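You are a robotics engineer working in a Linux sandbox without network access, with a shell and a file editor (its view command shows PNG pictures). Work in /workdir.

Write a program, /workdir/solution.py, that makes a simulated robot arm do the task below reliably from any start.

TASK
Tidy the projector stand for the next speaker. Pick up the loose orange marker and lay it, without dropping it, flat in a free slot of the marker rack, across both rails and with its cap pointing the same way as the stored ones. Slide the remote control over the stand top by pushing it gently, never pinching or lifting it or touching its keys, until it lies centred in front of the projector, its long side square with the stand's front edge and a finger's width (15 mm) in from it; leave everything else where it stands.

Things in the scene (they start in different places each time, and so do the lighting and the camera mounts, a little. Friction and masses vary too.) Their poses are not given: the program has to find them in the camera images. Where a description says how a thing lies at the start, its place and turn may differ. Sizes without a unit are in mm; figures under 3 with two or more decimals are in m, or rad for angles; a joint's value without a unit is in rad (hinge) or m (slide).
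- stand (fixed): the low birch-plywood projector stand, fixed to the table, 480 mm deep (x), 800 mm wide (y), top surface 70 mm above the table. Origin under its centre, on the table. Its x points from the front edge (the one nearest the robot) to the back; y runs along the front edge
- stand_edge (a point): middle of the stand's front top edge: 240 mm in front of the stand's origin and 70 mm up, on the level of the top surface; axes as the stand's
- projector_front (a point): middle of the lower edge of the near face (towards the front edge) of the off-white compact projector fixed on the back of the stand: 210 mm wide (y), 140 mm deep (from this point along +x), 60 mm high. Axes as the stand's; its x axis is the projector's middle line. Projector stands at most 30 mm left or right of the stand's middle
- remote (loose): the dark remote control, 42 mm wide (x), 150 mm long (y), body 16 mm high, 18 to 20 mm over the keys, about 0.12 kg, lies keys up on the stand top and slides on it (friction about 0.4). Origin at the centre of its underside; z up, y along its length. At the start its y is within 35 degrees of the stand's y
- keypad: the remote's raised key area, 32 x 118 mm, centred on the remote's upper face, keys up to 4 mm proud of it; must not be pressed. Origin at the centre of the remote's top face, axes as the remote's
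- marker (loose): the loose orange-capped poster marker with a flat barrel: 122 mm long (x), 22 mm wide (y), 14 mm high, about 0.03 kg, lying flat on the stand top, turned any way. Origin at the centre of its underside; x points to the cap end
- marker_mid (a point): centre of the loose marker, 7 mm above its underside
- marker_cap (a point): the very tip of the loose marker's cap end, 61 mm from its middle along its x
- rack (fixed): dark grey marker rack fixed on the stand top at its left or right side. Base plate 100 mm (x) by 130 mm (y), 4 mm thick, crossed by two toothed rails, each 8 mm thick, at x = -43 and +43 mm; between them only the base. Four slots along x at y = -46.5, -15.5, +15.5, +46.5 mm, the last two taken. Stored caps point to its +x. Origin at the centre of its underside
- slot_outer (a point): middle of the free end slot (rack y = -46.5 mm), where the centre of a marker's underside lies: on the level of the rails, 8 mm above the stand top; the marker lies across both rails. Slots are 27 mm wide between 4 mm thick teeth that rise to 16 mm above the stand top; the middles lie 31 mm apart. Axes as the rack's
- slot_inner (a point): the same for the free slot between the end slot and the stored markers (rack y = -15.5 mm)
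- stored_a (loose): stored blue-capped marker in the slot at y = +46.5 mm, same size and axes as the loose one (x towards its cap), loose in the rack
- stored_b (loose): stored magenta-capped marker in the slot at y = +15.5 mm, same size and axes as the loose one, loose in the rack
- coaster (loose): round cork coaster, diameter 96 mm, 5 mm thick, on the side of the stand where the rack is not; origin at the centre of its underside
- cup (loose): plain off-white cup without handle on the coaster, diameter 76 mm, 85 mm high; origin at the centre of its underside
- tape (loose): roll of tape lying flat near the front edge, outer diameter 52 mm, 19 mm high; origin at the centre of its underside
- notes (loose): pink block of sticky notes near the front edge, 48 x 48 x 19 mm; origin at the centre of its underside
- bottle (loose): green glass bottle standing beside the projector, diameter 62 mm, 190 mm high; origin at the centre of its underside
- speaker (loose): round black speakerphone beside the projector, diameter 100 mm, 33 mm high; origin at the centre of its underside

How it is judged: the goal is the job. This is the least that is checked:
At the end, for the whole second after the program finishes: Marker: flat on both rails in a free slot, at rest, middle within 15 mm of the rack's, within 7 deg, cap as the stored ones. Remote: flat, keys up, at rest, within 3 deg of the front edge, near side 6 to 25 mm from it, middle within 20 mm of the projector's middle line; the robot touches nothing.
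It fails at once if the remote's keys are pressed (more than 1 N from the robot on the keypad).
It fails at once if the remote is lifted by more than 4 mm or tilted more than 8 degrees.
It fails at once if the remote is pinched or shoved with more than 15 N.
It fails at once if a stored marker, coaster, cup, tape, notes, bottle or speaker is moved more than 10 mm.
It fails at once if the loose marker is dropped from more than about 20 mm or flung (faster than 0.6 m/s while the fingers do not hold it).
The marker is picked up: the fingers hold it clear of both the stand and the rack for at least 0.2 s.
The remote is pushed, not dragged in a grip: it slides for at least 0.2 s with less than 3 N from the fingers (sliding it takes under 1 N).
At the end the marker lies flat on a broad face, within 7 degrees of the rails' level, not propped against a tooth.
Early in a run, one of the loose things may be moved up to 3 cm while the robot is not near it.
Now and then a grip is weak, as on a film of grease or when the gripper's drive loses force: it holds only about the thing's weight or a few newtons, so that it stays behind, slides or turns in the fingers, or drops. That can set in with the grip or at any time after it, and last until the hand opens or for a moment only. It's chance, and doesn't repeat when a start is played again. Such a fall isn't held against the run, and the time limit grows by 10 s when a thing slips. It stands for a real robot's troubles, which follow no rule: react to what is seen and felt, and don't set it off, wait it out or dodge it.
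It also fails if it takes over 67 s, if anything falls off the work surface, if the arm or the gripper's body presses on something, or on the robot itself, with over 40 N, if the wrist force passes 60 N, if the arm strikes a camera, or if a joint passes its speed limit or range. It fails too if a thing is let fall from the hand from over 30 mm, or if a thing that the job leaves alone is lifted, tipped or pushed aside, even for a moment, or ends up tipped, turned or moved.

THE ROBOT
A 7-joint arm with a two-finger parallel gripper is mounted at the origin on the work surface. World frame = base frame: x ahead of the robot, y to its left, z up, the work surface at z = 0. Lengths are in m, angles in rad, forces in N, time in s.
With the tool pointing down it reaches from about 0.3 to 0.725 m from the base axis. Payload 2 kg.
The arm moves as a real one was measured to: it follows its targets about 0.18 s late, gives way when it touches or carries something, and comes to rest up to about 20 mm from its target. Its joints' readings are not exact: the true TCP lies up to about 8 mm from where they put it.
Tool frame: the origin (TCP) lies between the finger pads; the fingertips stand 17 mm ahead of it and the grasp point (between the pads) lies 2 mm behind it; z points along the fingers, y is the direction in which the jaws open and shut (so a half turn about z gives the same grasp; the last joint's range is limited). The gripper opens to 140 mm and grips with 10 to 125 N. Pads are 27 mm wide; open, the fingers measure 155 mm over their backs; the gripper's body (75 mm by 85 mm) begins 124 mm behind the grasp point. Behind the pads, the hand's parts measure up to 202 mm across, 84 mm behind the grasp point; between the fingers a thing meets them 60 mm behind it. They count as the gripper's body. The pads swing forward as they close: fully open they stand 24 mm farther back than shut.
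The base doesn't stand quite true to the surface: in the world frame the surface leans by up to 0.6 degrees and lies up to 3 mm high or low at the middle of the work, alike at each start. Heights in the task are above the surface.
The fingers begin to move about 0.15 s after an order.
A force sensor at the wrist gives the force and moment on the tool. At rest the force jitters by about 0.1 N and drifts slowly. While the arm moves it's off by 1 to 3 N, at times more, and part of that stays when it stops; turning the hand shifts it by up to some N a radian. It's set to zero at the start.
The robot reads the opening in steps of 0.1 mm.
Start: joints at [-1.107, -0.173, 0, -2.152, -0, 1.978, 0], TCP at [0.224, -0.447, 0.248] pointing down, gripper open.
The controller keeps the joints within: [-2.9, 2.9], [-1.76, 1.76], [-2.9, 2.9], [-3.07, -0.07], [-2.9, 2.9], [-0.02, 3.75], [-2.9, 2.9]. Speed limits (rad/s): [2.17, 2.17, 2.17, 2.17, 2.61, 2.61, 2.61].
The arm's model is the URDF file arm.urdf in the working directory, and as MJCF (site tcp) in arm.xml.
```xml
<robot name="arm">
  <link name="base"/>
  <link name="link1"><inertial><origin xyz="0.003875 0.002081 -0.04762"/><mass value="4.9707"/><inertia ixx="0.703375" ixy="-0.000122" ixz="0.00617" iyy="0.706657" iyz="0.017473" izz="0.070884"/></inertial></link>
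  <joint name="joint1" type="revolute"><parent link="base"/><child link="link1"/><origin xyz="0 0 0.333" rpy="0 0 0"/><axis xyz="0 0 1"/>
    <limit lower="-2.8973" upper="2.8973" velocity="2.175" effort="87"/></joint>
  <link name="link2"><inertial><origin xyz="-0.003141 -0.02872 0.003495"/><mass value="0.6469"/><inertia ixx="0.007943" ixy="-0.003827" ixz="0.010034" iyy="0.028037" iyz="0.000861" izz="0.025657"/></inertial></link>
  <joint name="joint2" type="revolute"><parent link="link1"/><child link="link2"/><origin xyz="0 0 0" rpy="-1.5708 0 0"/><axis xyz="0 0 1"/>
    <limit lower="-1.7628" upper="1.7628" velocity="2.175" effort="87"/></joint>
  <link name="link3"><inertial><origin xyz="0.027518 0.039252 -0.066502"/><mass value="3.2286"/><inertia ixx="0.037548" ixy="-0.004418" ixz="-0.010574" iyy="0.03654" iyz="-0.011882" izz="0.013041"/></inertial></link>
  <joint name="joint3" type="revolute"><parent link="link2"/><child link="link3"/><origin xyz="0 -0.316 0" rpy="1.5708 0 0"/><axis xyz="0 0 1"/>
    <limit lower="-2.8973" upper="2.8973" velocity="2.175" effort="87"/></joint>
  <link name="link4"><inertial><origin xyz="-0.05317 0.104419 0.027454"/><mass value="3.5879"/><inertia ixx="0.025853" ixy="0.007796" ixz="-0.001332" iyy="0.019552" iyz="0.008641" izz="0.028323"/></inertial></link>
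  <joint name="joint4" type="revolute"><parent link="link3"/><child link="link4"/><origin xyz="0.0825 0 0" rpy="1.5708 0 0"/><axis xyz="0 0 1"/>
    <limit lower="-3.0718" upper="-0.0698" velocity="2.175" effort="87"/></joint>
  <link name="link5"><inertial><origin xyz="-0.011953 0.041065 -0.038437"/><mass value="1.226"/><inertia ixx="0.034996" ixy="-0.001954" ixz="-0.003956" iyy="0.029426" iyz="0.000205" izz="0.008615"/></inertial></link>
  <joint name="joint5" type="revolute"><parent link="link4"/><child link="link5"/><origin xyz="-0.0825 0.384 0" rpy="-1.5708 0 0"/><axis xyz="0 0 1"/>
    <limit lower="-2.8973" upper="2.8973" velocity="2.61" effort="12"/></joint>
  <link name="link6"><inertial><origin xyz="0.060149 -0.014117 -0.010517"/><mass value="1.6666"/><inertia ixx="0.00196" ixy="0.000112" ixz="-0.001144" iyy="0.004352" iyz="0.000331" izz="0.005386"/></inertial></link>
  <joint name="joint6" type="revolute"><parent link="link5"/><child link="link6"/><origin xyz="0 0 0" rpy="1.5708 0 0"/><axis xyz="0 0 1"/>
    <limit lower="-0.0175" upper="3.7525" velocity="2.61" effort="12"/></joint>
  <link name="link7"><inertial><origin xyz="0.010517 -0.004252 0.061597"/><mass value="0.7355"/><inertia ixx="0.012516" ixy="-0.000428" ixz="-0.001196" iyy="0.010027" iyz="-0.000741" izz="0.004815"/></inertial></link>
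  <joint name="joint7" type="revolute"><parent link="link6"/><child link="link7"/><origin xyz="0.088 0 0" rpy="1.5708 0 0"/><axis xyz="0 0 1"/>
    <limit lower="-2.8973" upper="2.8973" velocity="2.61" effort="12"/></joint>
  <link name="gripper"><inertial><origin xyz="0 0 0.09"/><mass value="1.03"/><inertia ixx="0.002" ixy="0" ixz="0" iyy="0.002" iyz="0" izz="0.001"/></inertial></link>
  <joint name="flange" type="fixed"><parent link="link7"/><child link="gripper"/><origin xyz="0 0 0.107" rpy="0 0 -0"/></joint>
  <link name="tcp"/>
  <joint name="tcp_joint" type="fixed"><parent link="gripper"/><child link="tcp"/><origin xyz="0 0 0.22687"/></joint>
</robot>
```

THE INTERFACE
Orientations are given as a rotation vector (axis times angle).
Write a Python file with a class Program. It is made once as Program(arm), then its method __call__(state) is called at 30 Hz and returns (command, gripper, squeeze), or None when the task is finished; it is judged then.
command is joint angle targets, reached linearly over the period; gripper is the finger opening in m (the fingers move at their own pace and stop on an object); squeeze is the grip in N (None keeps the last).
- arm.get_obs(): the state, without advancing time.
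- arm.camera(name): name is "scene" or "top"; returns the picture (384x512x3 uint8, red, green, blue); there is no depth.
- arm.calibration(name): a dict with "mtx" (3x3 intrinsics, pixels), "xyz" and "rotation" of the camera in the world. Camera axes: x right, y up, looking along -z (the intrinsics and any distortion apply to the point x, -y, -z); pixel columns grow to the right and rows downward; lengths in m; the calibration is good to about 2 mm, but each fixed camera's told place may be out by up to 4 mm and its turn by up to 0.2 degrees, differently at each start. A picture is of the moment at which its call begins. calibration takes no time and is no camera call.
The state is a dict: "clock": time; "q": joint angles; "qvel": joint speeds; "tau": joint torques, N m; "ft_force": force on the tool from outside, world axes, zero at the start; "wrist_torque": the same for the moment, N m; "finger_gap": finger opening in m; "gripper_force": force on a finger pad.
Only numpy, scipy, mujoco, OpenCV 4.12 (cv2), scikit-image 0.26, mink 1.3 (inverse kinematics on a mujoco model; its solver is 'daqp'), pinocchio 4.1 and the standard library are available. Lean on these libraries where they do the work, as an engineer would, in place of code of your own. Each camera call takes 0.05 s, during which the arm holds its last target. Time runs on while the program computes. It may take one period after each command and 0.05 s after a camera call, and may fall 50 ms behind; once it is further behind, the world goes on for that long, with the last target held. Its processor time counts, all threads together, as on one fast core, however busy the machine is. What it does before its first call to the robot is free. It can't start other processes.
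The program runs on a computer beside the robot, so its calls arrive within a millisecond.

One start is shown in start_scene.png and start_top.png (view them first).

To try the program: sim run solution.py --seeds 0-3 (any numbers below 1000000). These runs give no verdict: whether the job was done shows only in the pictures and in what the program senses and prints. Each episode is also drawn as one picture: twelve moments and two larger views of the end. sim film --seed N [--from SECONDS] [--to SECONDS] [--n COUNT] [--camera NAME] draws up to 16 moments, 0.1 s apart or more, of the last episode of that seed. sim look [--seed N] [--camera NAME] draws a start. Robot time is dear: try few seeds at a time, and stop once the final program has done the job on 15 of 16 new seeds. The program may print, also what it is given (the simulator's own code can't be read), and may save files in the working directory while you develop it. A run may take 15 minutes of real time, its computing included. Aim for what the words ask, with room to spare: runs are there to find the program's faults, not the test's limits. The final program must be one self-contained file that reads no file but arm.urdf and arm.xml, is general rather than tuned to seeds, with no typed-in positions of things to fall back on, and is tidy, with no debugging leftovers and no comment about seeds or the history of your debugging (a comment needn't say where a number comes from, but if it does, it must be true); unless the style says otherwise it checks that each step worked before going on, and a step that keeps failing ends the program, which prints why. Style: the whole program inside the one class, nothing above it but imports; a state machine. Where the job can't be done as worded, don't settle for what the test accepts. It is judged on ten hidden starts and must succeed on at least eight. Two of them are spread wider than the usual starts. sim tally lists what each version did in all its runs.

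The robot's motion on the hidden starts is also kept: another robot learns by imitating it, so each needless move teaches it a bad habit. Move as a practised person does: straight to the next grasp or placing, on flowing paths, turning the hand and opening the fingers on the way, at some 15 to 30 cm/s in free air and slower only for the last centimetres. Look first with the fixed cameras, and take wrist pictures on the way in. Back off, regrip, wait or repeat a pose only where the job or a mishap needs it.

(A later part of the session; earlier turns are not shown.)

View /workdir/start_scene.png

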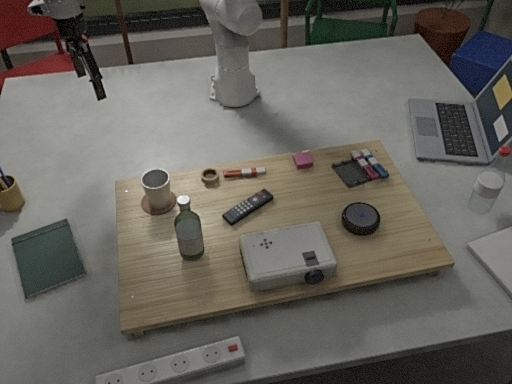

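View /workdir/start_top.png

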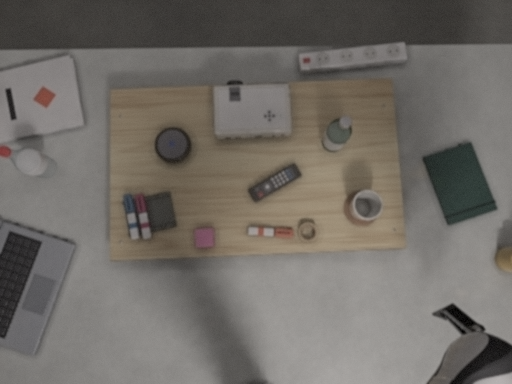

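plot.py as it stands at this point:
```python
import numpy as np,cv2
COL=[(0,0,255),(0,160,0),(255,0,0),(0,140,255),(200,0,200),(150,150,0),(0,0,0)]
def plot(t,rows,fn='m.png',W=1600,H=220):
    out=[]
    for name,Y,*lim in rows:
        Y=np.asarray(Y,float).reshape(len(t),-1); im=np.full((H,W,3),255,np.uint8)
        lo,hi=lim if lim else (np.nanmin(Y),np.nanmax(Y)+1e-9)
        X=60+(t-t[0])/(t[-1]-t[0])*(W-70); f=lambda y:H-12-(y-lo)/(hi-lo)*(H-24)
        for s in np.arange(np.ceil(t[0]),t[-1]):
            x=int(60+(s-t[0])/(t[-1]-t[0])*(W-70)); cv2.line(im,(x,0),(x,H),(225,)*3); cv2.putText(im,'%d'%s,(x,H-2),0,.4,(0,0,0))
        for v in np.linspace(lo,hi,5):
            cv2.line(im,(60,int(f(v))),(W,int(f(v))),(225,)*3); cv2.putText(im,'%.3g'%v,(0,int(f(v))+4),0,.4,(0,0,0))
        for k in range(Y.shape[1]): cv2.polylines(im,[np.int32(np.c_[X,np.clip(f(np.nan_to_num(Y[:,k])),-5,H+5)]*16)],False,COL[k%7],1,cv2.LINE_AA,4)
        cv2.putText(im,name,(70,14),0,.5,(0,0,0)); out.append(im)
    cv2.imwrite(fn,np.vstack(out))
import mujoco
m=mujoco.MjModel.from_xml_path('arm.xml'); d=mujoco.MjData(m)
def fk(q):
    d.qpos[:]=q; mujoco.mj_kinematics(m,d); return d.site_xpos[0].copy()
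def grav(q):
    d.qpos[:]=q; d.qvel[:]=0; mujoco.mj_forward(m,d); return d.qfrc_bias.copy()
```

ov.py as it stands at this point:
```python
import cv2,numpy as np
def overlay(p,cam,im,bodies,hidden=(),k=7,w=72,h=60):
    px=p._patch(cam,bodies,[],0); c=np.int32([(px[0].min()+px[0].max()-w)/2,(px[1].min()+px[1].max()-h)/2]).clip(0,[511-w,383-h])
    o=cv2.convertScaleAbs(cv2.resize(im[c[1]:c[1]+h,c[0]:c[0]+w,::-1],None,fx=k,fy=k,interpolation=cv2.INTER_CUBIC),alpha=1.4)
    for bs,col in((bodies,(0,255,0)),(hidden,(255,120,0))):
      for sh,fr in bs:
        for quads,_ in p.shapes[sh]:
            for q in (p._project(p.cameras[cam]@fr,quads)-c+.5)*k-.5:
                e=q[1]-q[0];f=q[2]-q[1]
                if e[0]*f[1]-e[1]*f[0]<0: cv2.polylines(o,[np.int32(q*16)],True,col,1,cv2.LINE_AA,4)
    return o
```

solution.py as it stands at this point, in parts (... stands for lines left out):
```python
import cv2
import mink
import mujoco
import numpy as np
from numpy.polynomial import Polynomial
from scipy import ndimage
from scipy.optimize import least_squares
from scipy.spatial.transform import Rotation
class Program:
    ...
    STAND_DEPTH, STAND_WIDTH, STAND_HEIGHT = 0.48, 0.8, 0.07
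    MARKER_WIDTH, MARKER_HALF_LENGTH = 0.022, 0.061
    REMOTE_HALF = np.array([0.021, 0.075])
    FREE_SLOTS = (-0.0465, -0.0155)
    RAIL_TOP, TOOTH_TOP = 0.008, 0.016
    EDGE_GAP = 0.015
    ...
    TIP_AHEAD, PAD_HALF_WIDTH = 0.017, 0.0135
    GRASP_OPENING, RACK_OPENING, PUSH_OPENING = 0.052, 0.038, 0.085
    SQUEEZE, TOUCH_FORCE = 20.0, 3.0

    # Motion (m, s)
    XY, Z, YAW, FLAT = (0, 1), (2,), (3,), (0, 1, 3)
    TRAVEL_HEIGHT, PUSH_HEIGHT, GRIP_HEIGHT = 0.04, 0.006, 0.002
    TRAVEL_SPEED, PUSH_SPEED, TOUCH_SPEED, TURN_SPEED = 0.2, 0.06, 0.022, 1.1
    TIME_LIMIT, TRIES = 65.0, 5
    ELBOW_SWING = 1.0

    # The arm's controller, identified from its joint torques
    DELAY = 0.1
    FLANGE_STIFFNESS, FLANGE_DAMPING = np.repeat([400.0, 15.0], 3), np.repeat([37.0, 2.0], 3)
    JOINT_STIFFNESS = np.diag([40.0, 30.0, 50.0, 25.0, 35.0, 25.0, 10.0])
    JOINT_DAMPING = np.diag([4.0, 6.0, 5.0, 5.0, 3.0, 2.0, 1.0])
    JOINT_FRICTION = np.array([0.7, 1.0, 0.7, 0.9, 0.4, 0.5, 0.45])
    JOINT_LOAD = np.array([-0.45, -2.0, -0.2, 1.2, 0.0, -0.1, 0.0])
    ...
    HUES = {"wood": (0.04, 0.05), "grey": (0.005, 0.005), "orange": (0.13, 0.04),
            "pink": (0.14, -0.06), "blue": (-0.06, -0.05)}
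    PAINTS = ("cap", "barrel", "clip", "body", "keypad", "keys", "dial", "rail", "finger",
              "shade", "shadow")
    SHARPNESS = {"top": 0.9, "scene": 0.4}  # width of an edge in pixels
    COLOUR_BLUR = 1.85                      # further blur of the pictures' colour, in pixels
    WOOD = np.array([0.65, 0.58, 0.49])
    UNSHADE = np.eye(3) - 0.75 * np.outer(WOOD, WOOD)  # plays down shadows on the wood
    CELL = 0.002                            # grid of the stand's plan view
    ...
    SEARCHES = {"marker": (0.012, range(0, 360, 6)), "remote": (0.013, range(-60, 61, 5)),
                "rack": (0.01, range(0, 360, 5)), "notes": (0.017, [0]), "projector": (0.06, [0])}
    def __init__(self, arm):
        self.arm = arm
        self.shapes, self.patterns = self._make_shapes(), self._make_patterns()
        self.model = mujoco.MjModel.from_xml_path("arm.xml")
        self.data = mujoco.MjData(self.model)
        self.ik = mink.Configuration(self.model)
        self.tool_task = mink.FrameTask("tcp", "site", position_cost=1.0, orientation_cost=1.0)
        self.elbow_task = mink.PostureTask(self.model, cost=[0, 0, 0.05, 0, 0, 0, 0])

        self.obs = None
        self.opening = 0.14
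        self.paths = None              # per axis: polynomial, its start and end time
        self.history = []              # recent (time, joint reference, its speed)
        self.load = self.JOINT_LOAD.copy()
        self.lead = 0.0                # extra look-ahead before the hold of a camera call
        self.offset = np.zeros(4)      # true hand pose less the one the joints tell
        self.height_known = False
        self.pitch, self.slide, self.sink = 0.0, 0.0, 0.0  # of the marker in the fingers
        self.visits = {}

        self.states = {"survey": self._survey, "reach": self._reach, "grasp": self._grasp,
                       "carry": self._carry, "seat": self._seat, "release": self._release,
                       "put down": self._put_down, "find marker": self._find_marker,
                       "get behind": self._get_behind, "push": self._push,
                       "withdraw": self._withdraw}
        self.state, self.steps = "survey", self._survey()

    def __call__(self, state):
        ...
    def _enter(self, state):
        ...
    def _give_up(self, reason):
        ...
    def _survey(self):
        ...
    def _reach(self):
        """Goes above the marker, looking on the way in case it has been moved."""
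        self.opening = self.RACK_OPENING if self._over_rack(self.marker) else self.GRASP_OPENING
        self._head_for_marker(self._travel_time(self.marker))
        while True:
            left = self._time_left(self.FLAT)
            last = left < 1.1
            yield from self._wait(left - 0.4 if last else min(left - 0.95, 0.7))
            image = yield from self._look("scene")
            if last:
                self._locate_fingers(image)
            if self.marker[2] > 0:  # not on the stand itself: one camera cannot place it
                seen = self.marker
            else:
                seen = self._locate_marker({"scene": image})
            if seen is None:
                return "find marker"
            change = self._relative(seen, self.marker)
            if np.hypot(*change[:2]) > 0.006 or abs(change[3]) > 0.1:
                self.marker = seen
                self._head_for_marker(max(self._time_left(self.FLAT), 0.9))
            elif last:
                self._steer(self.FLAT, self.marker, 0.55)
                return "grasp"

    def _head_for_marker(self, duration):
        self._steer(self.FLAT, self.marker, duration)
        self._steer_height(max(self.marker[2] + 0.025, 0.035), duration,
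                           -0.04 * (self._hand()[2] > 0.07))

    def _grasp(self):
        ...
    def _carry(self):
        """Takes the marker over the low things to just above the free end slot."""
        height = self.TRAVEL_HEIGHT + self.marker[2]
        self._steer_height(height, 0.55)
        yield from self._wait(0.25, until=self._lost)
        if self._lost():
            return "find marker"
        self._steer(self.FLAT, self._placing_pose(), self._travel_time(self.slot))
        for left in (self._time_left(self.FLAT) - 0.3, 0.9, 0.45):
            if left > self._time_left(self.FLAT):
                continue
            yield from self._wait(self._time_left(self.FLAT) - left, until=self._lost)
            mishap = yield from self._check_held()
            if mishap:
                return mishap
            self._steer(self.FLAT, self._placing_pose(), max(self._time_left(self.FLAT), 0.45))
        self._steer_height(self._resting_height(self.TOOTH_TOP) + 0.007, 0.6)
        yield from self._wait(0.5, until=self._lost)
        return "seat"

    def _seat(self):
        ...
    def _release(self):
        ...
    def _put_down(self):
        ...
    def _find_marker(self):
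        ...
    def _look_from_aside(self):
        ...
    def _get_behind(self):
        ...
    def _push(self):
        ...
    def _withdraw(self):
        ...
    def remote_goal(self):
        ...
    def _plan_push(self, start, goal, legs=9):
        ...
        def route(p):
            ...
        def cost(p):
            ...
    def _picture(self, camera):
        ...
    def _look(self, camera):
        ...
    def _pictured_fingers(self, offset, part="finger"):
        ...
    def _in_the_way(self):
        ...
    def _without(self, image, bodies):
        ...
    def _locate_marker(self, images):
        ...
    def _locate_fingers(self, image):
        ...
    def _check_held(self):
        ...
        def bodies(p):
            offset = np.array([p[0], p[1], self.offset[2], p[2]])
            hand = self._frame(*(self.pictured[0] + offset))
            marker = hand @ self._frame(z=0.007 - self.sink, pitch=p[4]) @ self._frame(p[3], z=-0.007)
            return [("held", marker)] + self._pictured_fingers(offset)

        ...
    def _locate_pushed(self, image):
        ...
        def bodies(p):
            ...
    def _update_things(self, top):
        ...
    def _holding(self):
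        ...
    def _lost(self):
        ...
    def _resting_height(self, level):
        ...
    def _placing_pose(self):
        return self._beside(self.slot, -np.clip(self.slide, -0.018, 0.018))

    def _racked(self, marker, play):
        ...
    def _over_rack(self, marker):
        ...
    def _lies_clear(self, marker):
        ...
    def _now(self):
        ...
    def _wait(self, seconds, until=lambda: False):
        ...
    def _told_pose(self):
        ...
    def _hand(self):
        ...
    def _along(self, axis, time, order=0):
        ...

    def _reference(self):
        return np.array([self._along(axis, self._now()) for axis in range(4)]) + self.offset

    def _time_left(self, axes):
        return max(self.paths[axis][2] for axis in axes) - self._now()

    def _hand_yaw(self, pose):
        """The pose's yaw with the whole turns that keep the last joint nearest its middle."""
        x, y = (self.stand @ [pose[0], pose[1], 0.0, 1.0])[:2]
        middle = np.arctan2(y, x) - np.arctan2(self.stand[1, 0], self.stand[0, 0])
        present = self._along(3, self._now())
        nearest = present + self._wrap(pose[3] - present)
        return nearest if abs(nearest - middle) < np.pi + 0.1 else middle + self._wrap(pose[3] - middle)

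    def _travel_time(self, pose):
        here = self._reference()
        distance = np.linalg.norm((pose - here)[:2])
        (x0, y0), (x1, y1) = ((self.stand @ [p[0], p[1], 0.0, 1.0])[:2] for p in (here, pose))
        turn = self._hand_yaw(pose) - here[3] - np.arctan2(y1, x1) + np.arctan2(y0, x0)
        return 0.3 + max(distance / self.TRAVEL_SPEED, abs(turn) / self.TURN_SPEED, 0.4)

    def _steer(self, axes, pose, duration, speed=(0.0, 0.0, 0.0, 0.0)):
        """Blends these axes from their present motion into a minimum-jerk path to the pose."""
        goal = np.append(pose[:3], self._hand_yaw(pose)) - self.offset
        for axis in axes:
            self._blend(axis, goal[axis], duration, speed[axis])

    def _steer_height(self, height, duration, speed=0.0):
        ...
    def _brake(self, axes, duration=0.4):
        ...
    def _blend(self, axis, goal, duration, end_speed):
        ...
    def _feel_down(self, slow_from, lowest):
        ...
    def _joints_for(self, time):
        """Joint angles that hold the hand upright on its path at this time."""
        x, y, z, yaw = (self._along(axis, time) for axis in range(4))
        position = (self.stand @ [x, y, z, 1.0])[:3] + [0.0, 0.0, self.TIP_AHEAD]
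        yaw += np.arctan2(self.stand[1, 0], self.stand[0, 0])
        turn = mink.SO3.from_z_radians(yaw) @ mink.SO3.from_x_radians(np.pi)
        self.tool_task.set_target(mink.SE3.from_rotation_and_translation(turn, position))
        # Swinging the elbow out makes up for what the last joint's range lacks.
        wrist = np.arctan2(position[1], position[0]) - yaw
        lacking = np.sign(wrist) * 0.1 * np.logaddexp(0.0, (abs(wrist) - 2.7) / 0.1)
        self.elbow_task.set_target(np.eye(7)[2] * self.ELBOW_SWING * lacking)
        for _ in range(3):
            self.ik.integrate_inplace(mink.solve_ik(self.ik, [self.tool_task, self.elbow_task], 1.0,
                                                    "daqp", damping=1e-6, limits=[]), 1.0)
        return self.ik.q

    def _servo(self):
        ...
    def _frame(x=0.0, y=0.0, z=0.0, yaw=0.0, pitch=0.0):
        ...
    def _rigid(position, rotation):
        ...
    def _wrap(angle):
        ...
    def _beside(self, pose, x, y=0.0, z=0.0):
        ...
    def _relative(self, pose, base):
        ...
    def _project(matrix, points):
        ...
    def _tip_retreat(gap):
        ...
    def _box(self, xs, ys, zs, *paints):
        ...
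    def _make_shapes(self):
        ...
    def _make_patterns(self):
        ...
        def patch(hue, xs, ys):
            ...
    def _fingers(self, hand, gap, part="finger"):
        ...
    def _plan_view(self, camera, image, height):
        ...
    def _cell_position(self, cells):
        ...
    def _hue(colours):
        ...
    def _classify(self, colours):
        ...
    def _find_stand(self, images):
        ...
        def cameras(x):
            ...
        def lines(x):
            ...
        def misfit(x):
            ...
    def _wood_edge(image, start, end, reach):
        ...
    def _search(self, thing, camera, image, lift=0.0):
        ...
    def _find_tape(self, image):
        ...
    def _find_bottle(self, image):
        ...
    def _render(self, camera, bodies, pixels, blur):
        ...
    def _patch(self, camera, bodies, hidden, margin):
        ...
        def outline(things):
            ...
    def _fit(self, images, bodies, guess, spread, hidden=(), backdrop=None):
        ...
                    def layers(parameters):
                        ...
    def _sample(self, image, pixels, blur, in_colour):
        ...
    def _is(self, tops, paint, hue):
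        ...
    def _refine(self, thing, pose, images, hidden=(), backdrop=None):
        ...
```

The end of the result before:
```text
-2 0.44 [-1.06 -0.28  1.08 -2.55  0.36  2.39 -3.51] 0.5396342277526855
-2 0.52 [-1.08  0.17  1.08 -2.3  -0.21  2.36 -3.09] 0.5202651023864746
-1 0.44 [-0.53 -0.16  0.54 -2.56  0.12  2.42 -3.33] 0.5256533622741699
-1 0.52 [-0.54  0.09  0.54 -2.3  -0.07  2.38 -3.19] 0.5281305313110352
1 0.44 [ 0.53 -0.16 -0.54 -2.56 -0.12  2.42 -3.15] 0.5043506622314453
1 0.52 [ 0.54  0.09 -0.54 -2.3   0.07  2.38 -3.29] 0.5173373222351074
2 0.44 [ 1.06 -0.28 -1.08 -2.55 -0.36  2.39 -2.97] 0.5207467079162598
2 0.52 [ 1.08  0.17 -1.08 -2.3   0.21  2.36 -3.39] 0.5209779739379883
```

```bash
cd /workdir; python - <<'E'
s=open('p_sm.py').read()
def rep(a,b):
    global s
    assert s.count(a)==1,(s.count(a),a); s=s.replace(a,b)
a=s.index("        # Swinging the elbow"); b=s.index("        for _ in range(3):\n            self.ik")
s=s[:a]+s[b:]
rep("0.05, 0, 0, 0, 0])\n","0.05, 0, 0, 0, 0])\n        self.elbow_task.set_target(np.zeros(7))\n")
a=s.index("    def _hand_yaw"); b=s.index("    def _steer(self")
s=s[:a]+'''    def _bearing(self, pose):
        """The hand's yaw at this place when the last joint is at the middle of its range."""
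        base = np.linalg.inv(self.stand)[:2, 3]
        return np.arctan2(pose[1] - base[1], pose[0] - base[0])

    def _wrist_lack(self, pose):
        return max(abs(self._wrap(pose[3] - self._bearing(pose))) - self.WRIST_RANGE, 0.0)

    def _hand_yaw(self, pose):
        """The yaw nearest to the pose's that the last joint can reach."""
        middle, present = self._bearing(pose), self._along(3, self._now())
        wrist = present + self._wrap(pose[3] - present) - middle
        if abs(wrist) > np.pi + 0.1:
            wrist = self._wrap(wrist)
        return middle + np.clip(wrist, -self.WRIST_RANGE, self.WRIST_RANGE)

    def _travel_time(self, pose):
        here = self._reference()
        distance = np.linalg.norm((pose - here)[:2])
        turn = self._hand_yaw(pose) - self._bearing(pose) - here[3] + self._bearing(here)
        return 0.3 + max(distance / self.TRAVEL_SPEED, abs(turn) / self.TURN_SPEED, 0.4)

'''+s[b:]
rep("        self._head_for_marker(self._travel_time(self.marker))","""        # The hand faces the cap, unless only the other way round suits the last joint's range.
        turned = [0.0, 0.0, 0.0, np.pi]
        self.flip = np.pi * (self._wrist_lack(self.marker) + self._wrist_lack(self.slot) > 0.03
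                             and self._wrist_lack(self.slot + turned) == 0)
        self._head_for_marker(self._travel_time(self._grasping_pose()))""")
rep("self._steer(self.FLAT, self.marker, 0.55)","self._steer(self.FLAT, self._grasping_pose(), 0.55)")
rep("self._steer(self.FLAT, self.marker, duration)","self._steer(self.FLAT, self._grasping_pose(), duration)")
rep("self._travel_time(self.slot))","self._travel_time(self._placing_pose()))")
rep("self._frame(p[3], z=-0.007)","\\\n                self._frame(p[3], z=-0.007, yaw=self.flip)")
rep("""        return self._beside(self.slot, -np.clip(self.slide, -0.018, 0.018))
""","""        return self._beside(self.slot + [0.0, 0.0, 0.0, self.flip], -np.clip(self.slide, -0.018, 0.018))

    def _grasping_pose(self):
        return self.marker + [0.0, 0.0, 0.0, self.flip]
""")
open('p_sm.py','w').write(s)
E
sed -i 's/    ELBOW_SWING = 1.0/    WRIST_RANGE = 2.83/' p_head.py
cat > dev_tail.py <<'E'


import pickle, time, os, traceback
Base = Program
class Program(Base):
    def __init__(s, arm):
        s.L=[]; s.F=[]; s.E=[]; s.cpu=0
        super().__init__(arm)
    def say(s,*a):
        print('%.2f'%s._now(),*[np.round(x*([1e3,1e3,1e3,57.3]),1).tolist() if isinstance(x,np.ndarray) and x.shape==(4,) else x for x in a])
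    def _enter(s,st):
        s.say(s.state,'->',st,'off',s.offset)
        if s.state=='survey' and st: s.say('  mk',s.marker,'rack',s.rack,'rem',s.remote,'proj',s.projector,'notes',s.notes,'tape',s.tape)
        if s.state=='grasp': s.say('  gap',s.obs['finger_gap'],'sink',round(s.sink*1e3,1),'flip',s.flip)
        if s.state=='release': s.say('  racked',s._relative(s.marker,s.slot),s.seated)
        if s.state=='withdraw': s.say('  REMOTE',s._relative(s.remote,s.remote_goal()))
        if s.state=='find marker': s.say('  marker',s.marker)
        super()._enter(st)
    def _fit(s,images,bodies,guess,spread,hidden=(),backdrop=None):
        x,t=super()._fit(images,bodies,guess,spread,hidden,backdrop)
        s.F.append(dict(t=s._now(),state=s.state,images={k:np.uint8(v) for k,v in images.items()},bodies=bodies(x),hidden=hidden,x=x,guess=guess,tops=t,pictured=getattr(s,'pictured',None),offset=s.offset.copy(),sink=s.sink,flip=getattr(s,'flip',0)))
        return x,t
    def _check_held(s):
        r=yield from super()._check_held()
        if r!='find marker': s.say('    held',s._relative(s.pictured[0]+s.offset,s._placing_pose()),'off',s.offset,'slide %.1f pitch %.1f'%(s.slide*1e3,s.pitch*57.3))
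        return r
    def _locate_pushed(s,im):
        h=super()._locate_pushed(im)
        if h is not None and VERBOSE: s.say('    push',s._relative(s.remote,s.remote_goal()),'lean',s._relative(s.remote,h),'off',s.offset)
        return h
    def _feel_down(s,a,b):
        r=yield from super()._feel_down(a,b)
        s.say('    feel',r,'z %.1f'%(s._hand()[2]*1e3),'rails %.1f'%(s._resting_height(s.RAIL_TOP)*1e3) if s.state=='seat' else '')
        return r
    def __call__(s,st):
        t=time.process_time()
        try: r=super().__call__(st)
        except Exception: traceback.print_exc(file=__import__('sys').stdout); r=None
        if r is None:
            pickle.dump(dict(L=s.L,F=s.F,cameras=s.cameras,stand=s.stand,backdrop=s.backdrop,slot=s.slot,rack=s.rack,bottle=s.bottle),open('logs/%d_%d.pkl'%(s.rack[0]*-1e4,s.marker[1]*1e4) if 0 else 'logs/r%d_%d.pkl'%(time.time(),os.getpid()),'wb'))
            print('log pid',os.getpid()); return None
        s.L.append((s.obs,s.state,s._told_pose(),np.array([s._along(a,s._now()) for a in range(4)]),time.process_time()-t,r[0]))
        return r
VERBOSE=True
E
cat > build.sh <<'E'
cat p_head.py p_sm.py p_vis.py > solution.py; cat solution.py dev_tail.py > dev.py
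E
cat > show.py <<'E'
import sys,glob,pickle; exec(open('solution.py').read()); from plot import plot; from ov import overlay
f=sorted(glob.glob('logs/*_%s.pkl'%(sys.argv[1] if len(sys.argv)>1 else '*')))[-1]; D=pickle.load(open(f,'rb')); L=D['L']
t=np.array([l[0]['clock'] for l in L]); P=np.array([l[2] for l in L]); R=np.array([l[3] for l in L]); Rd=np.array([np.interp(t-.1,t,c) for c in R.T]).T
V=np.gradient(P[:,:3],t,axis=0)
plot(t,[('xy',P[:,:2]),('z',np.c_[P[:,2],R[:,2]]*1e3,-15,60),('err',(P-Rd)*[1e3,1e3,1e3,57.3],-4,4),('speed',np.c_[V,np.linalg.norm(V,axis=1)]),('F',[l[0]['ft_force'] for l in L]),('gap,force',[[l[0]['finger_gap']*1e3,l[0]['gripper_force']] for l in L]),('cpu,dt',np.c_[[l[4] for l in L],np.diff(t,prepend=t[0])],0,.16)],H=200)
p=Program(None); p.cameras=D['cameras']; o=[]
for F in D['F']:
    if F['state']=='survey': continue
    n='scene' if 'scene' in F['images'] else 'top'; b=[('held' if s=='marker' else s,fr) for s,fr in F['bodies']]
    im=overlay(p,n,F['images'][n],b,[],k=5,w=76,h=64); cv2.putText(im,'%.1f %s'%(F['t'],F['state']),(3,15),0,.5,(0,0,255)); o.append(im)
o+=[o[0]*0]*(-len(o)%5); cv2.imwrite('m2.png',np.vstack([np.hstack(o[i:i+5]) for i in range(0,len(o),5)]))
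E
mkdir -p logs; sh build.sh; sim run dev.py --seeds 1; python show.py
```

View /workdir/m.png

View /workdir/m2.png

```text
seed 1: ran (29.24 s, 0.92 s of it while the program computed)
  peaks (forces smoothed over 0.04 s; joint_speed as a share of its limit): {'wrist_N': 7.18, 'joint_speed': 0.72}
  printed:
    0.41 survey -> reach off [0.0, 0.0, 0.0, 0.0]
    0.41   mk [-174.4, 22.7, 0.0, -141.4] rack [-118.2, -292.4, 0.0, 0.4] rem [-36.4, 29.3, 0.0, 22.4] proj [86.0, -4.0, 0.0, 0.0] notes [-180.9, -131.4, 0.0, -8.5] tape [-172.0, 140.0, 0.0, 0.0]
    3.24 reach -> grasp off [-4.9, 5.6, 0.0, 0.0]
    4.44     feel True z 3.2 
    4.74 grasp -> carry off [-4.9, 5.6, -5.4, 0.0]
    4.74   gap 0.020711 sink 2.0 flip 0.0
    5.39     held [-57.8, 363.4, 31.2, -142.0] off [-9.1, 8.2, -5.4, -0.9] slide 0.3 pitch -0.0
    7.31     held [4.5, 62.7, 31.9, -24.1] off [-4.6, 8.8, -5.4, -0.7] slide 10.1 pitch -5.7
    7.76     held [13.9, 12.0, 31.9, -4.5] off [-2.5, 8.4, -5.4, -0.7] slide 13.3 pitch -10.0
    8.26 carry -> seat off [-2.5, 8.4, -5.4, -0.7]
    8.34     held [-0.1, 1.2, 23.8, -0.3] off [-2.5, 9.5, -5.4, -0.8] slide 13.2 pitch -10.2
    9.31     feel False z 13.6 rails 16.0
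    9.31 seat -> release off [-2.5, 9.5, -5.4, -0.8]
    9.79 release -> find marker off [-2.5, 9.5, -5.4, -0.8]
    9.79   racked [-21.0, 0.8, 0.0, 0.4] True
    12.41 find marker -> reach off [-2.5, 9.5, -5.4, -0.8]
    12.41   marker [-133.5, -338.6, 8.2, 0.4]
    13.74 reach -> grasp off [-0.4, 8.4, -5.4, -0.8]
    14.64     feel False z 13.8 
    14.88 grasp -> carry off [-0.4, 8.4, -5.4, -0.8]
    14.88   gap 0.02086 sink 5.6 flip 0.0
    15.53     held [-9.9, 0.0, 39.5, 0.1] off [-1.6, 8.7, -5.4, -0.8] slide 3.9 pitch -3.0
    16.02 carry -> seat off [-1.6, 8.7, -5.4, -0.8]
    16.11     held [1.4, 0.9, 25.4, -0.1] off [-0.9, 9.3, -5.4, -1.0] slide 4.6 pitch -4.6
    16.98     feel False z 15.1 rails 17.0
    16.98 seat -> release off [-0.9, 9.3, -5.4, -1.0]
    17.44 release -> get behind off [-0.9, 9.3, -5.4, -1.0]
    17.44   racked [-6.4, 1.5, 0.0, -0.6] True
    20.31     feel False z 2.5 
    20.31 get behind -> push off [-0.9, 9.3, -5.4, -1.0]
    20.39     push [169.2, 34.4, 0.0, 24.0] lean [-41.1, -0.3, -1.8, 1.6] off [-6.2, 7.6, -5.4, -1.0]
    20.82     push [170.9, 35.1, 0.0, 21.4] lean [-28.9, 1.2, 1.3, 0.0] off [-7.1, 5.9, -5.4, -1.0]
    21.24     push [140.1, 21.2, 0.0, 17.6] lean [-27.5, -1.1, 1.2, -0.3] off [-7.2, 6.0, -5.4, -1.0]
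    21.68     push [113.6, 16.4, 0.0, 15.8] lean [-32.1, 2.1, 1.2, 0.6] off [-5.7, 6.0, -5.4, -1.0]
    22.09     push [85.1, 10.0, 0.0, 12.2] lean [-32.2, 0.7, 1.2, 0.7] off [-7.4, 7.2, -5.4, -1.0]
    22.52     push [61.5, 4.3, 0.0, 9.7] lean [-31.0, -0.1, 1.0, 1.0] off [-8.3, 7.2, -5.4, -1.0]
    22.96     push [33.2, 0.9, 0.0, 6.1] lean [-33.0, -0.6, 1.0, 2.0] off [-7.0, 7.9, -5.4, -1.0]
    23.80 push -> withdraw off [-7.0, 7.9, -5.4, -1.0]
    24.72     push [11.4, -3.0, 0.0, -0.9] lean [-33.2, 0.1, -39.7, -0.9] off [-7.2, 4.3, -5.4, -1.0]
    24.72 withdraw -> get behind off [-7.2, 4.3, -5.4, -1.0]
    24.72   REMOTE [11.4, -3.0, 0.0, -0.9]
    25.86     feel False z 2.6 
    25.86 get behind -> push off [-7.2, 4.3, -5.4, -1.0]
    25.94     push [7.2, -0.6, 0.0, -0.9] lean [-54.9, 1.1, -1.8, -0.0] off [-5.0, 5.4, -5.4, -1.0]
    26.88 push -> withdraw off [-5.0, 5.4, -5.4, -1.0]
    27.80     push [0.0, -0.7, 0.0, -0.9] lean [-46.6, 1.0, -39.8, -0.7] off [-5.1, 5.5, -5.4, -1.0]
    27.80 withdraw -> None off [-5.1, 5.5, -5.4, -1.0]
    27.80   REMOTE [0.0, -0.7, 0.0, -0.9]
    log pid 5491
seed 1 drawn, picture: /workdir/pics/film_16_1.png
1 run
```

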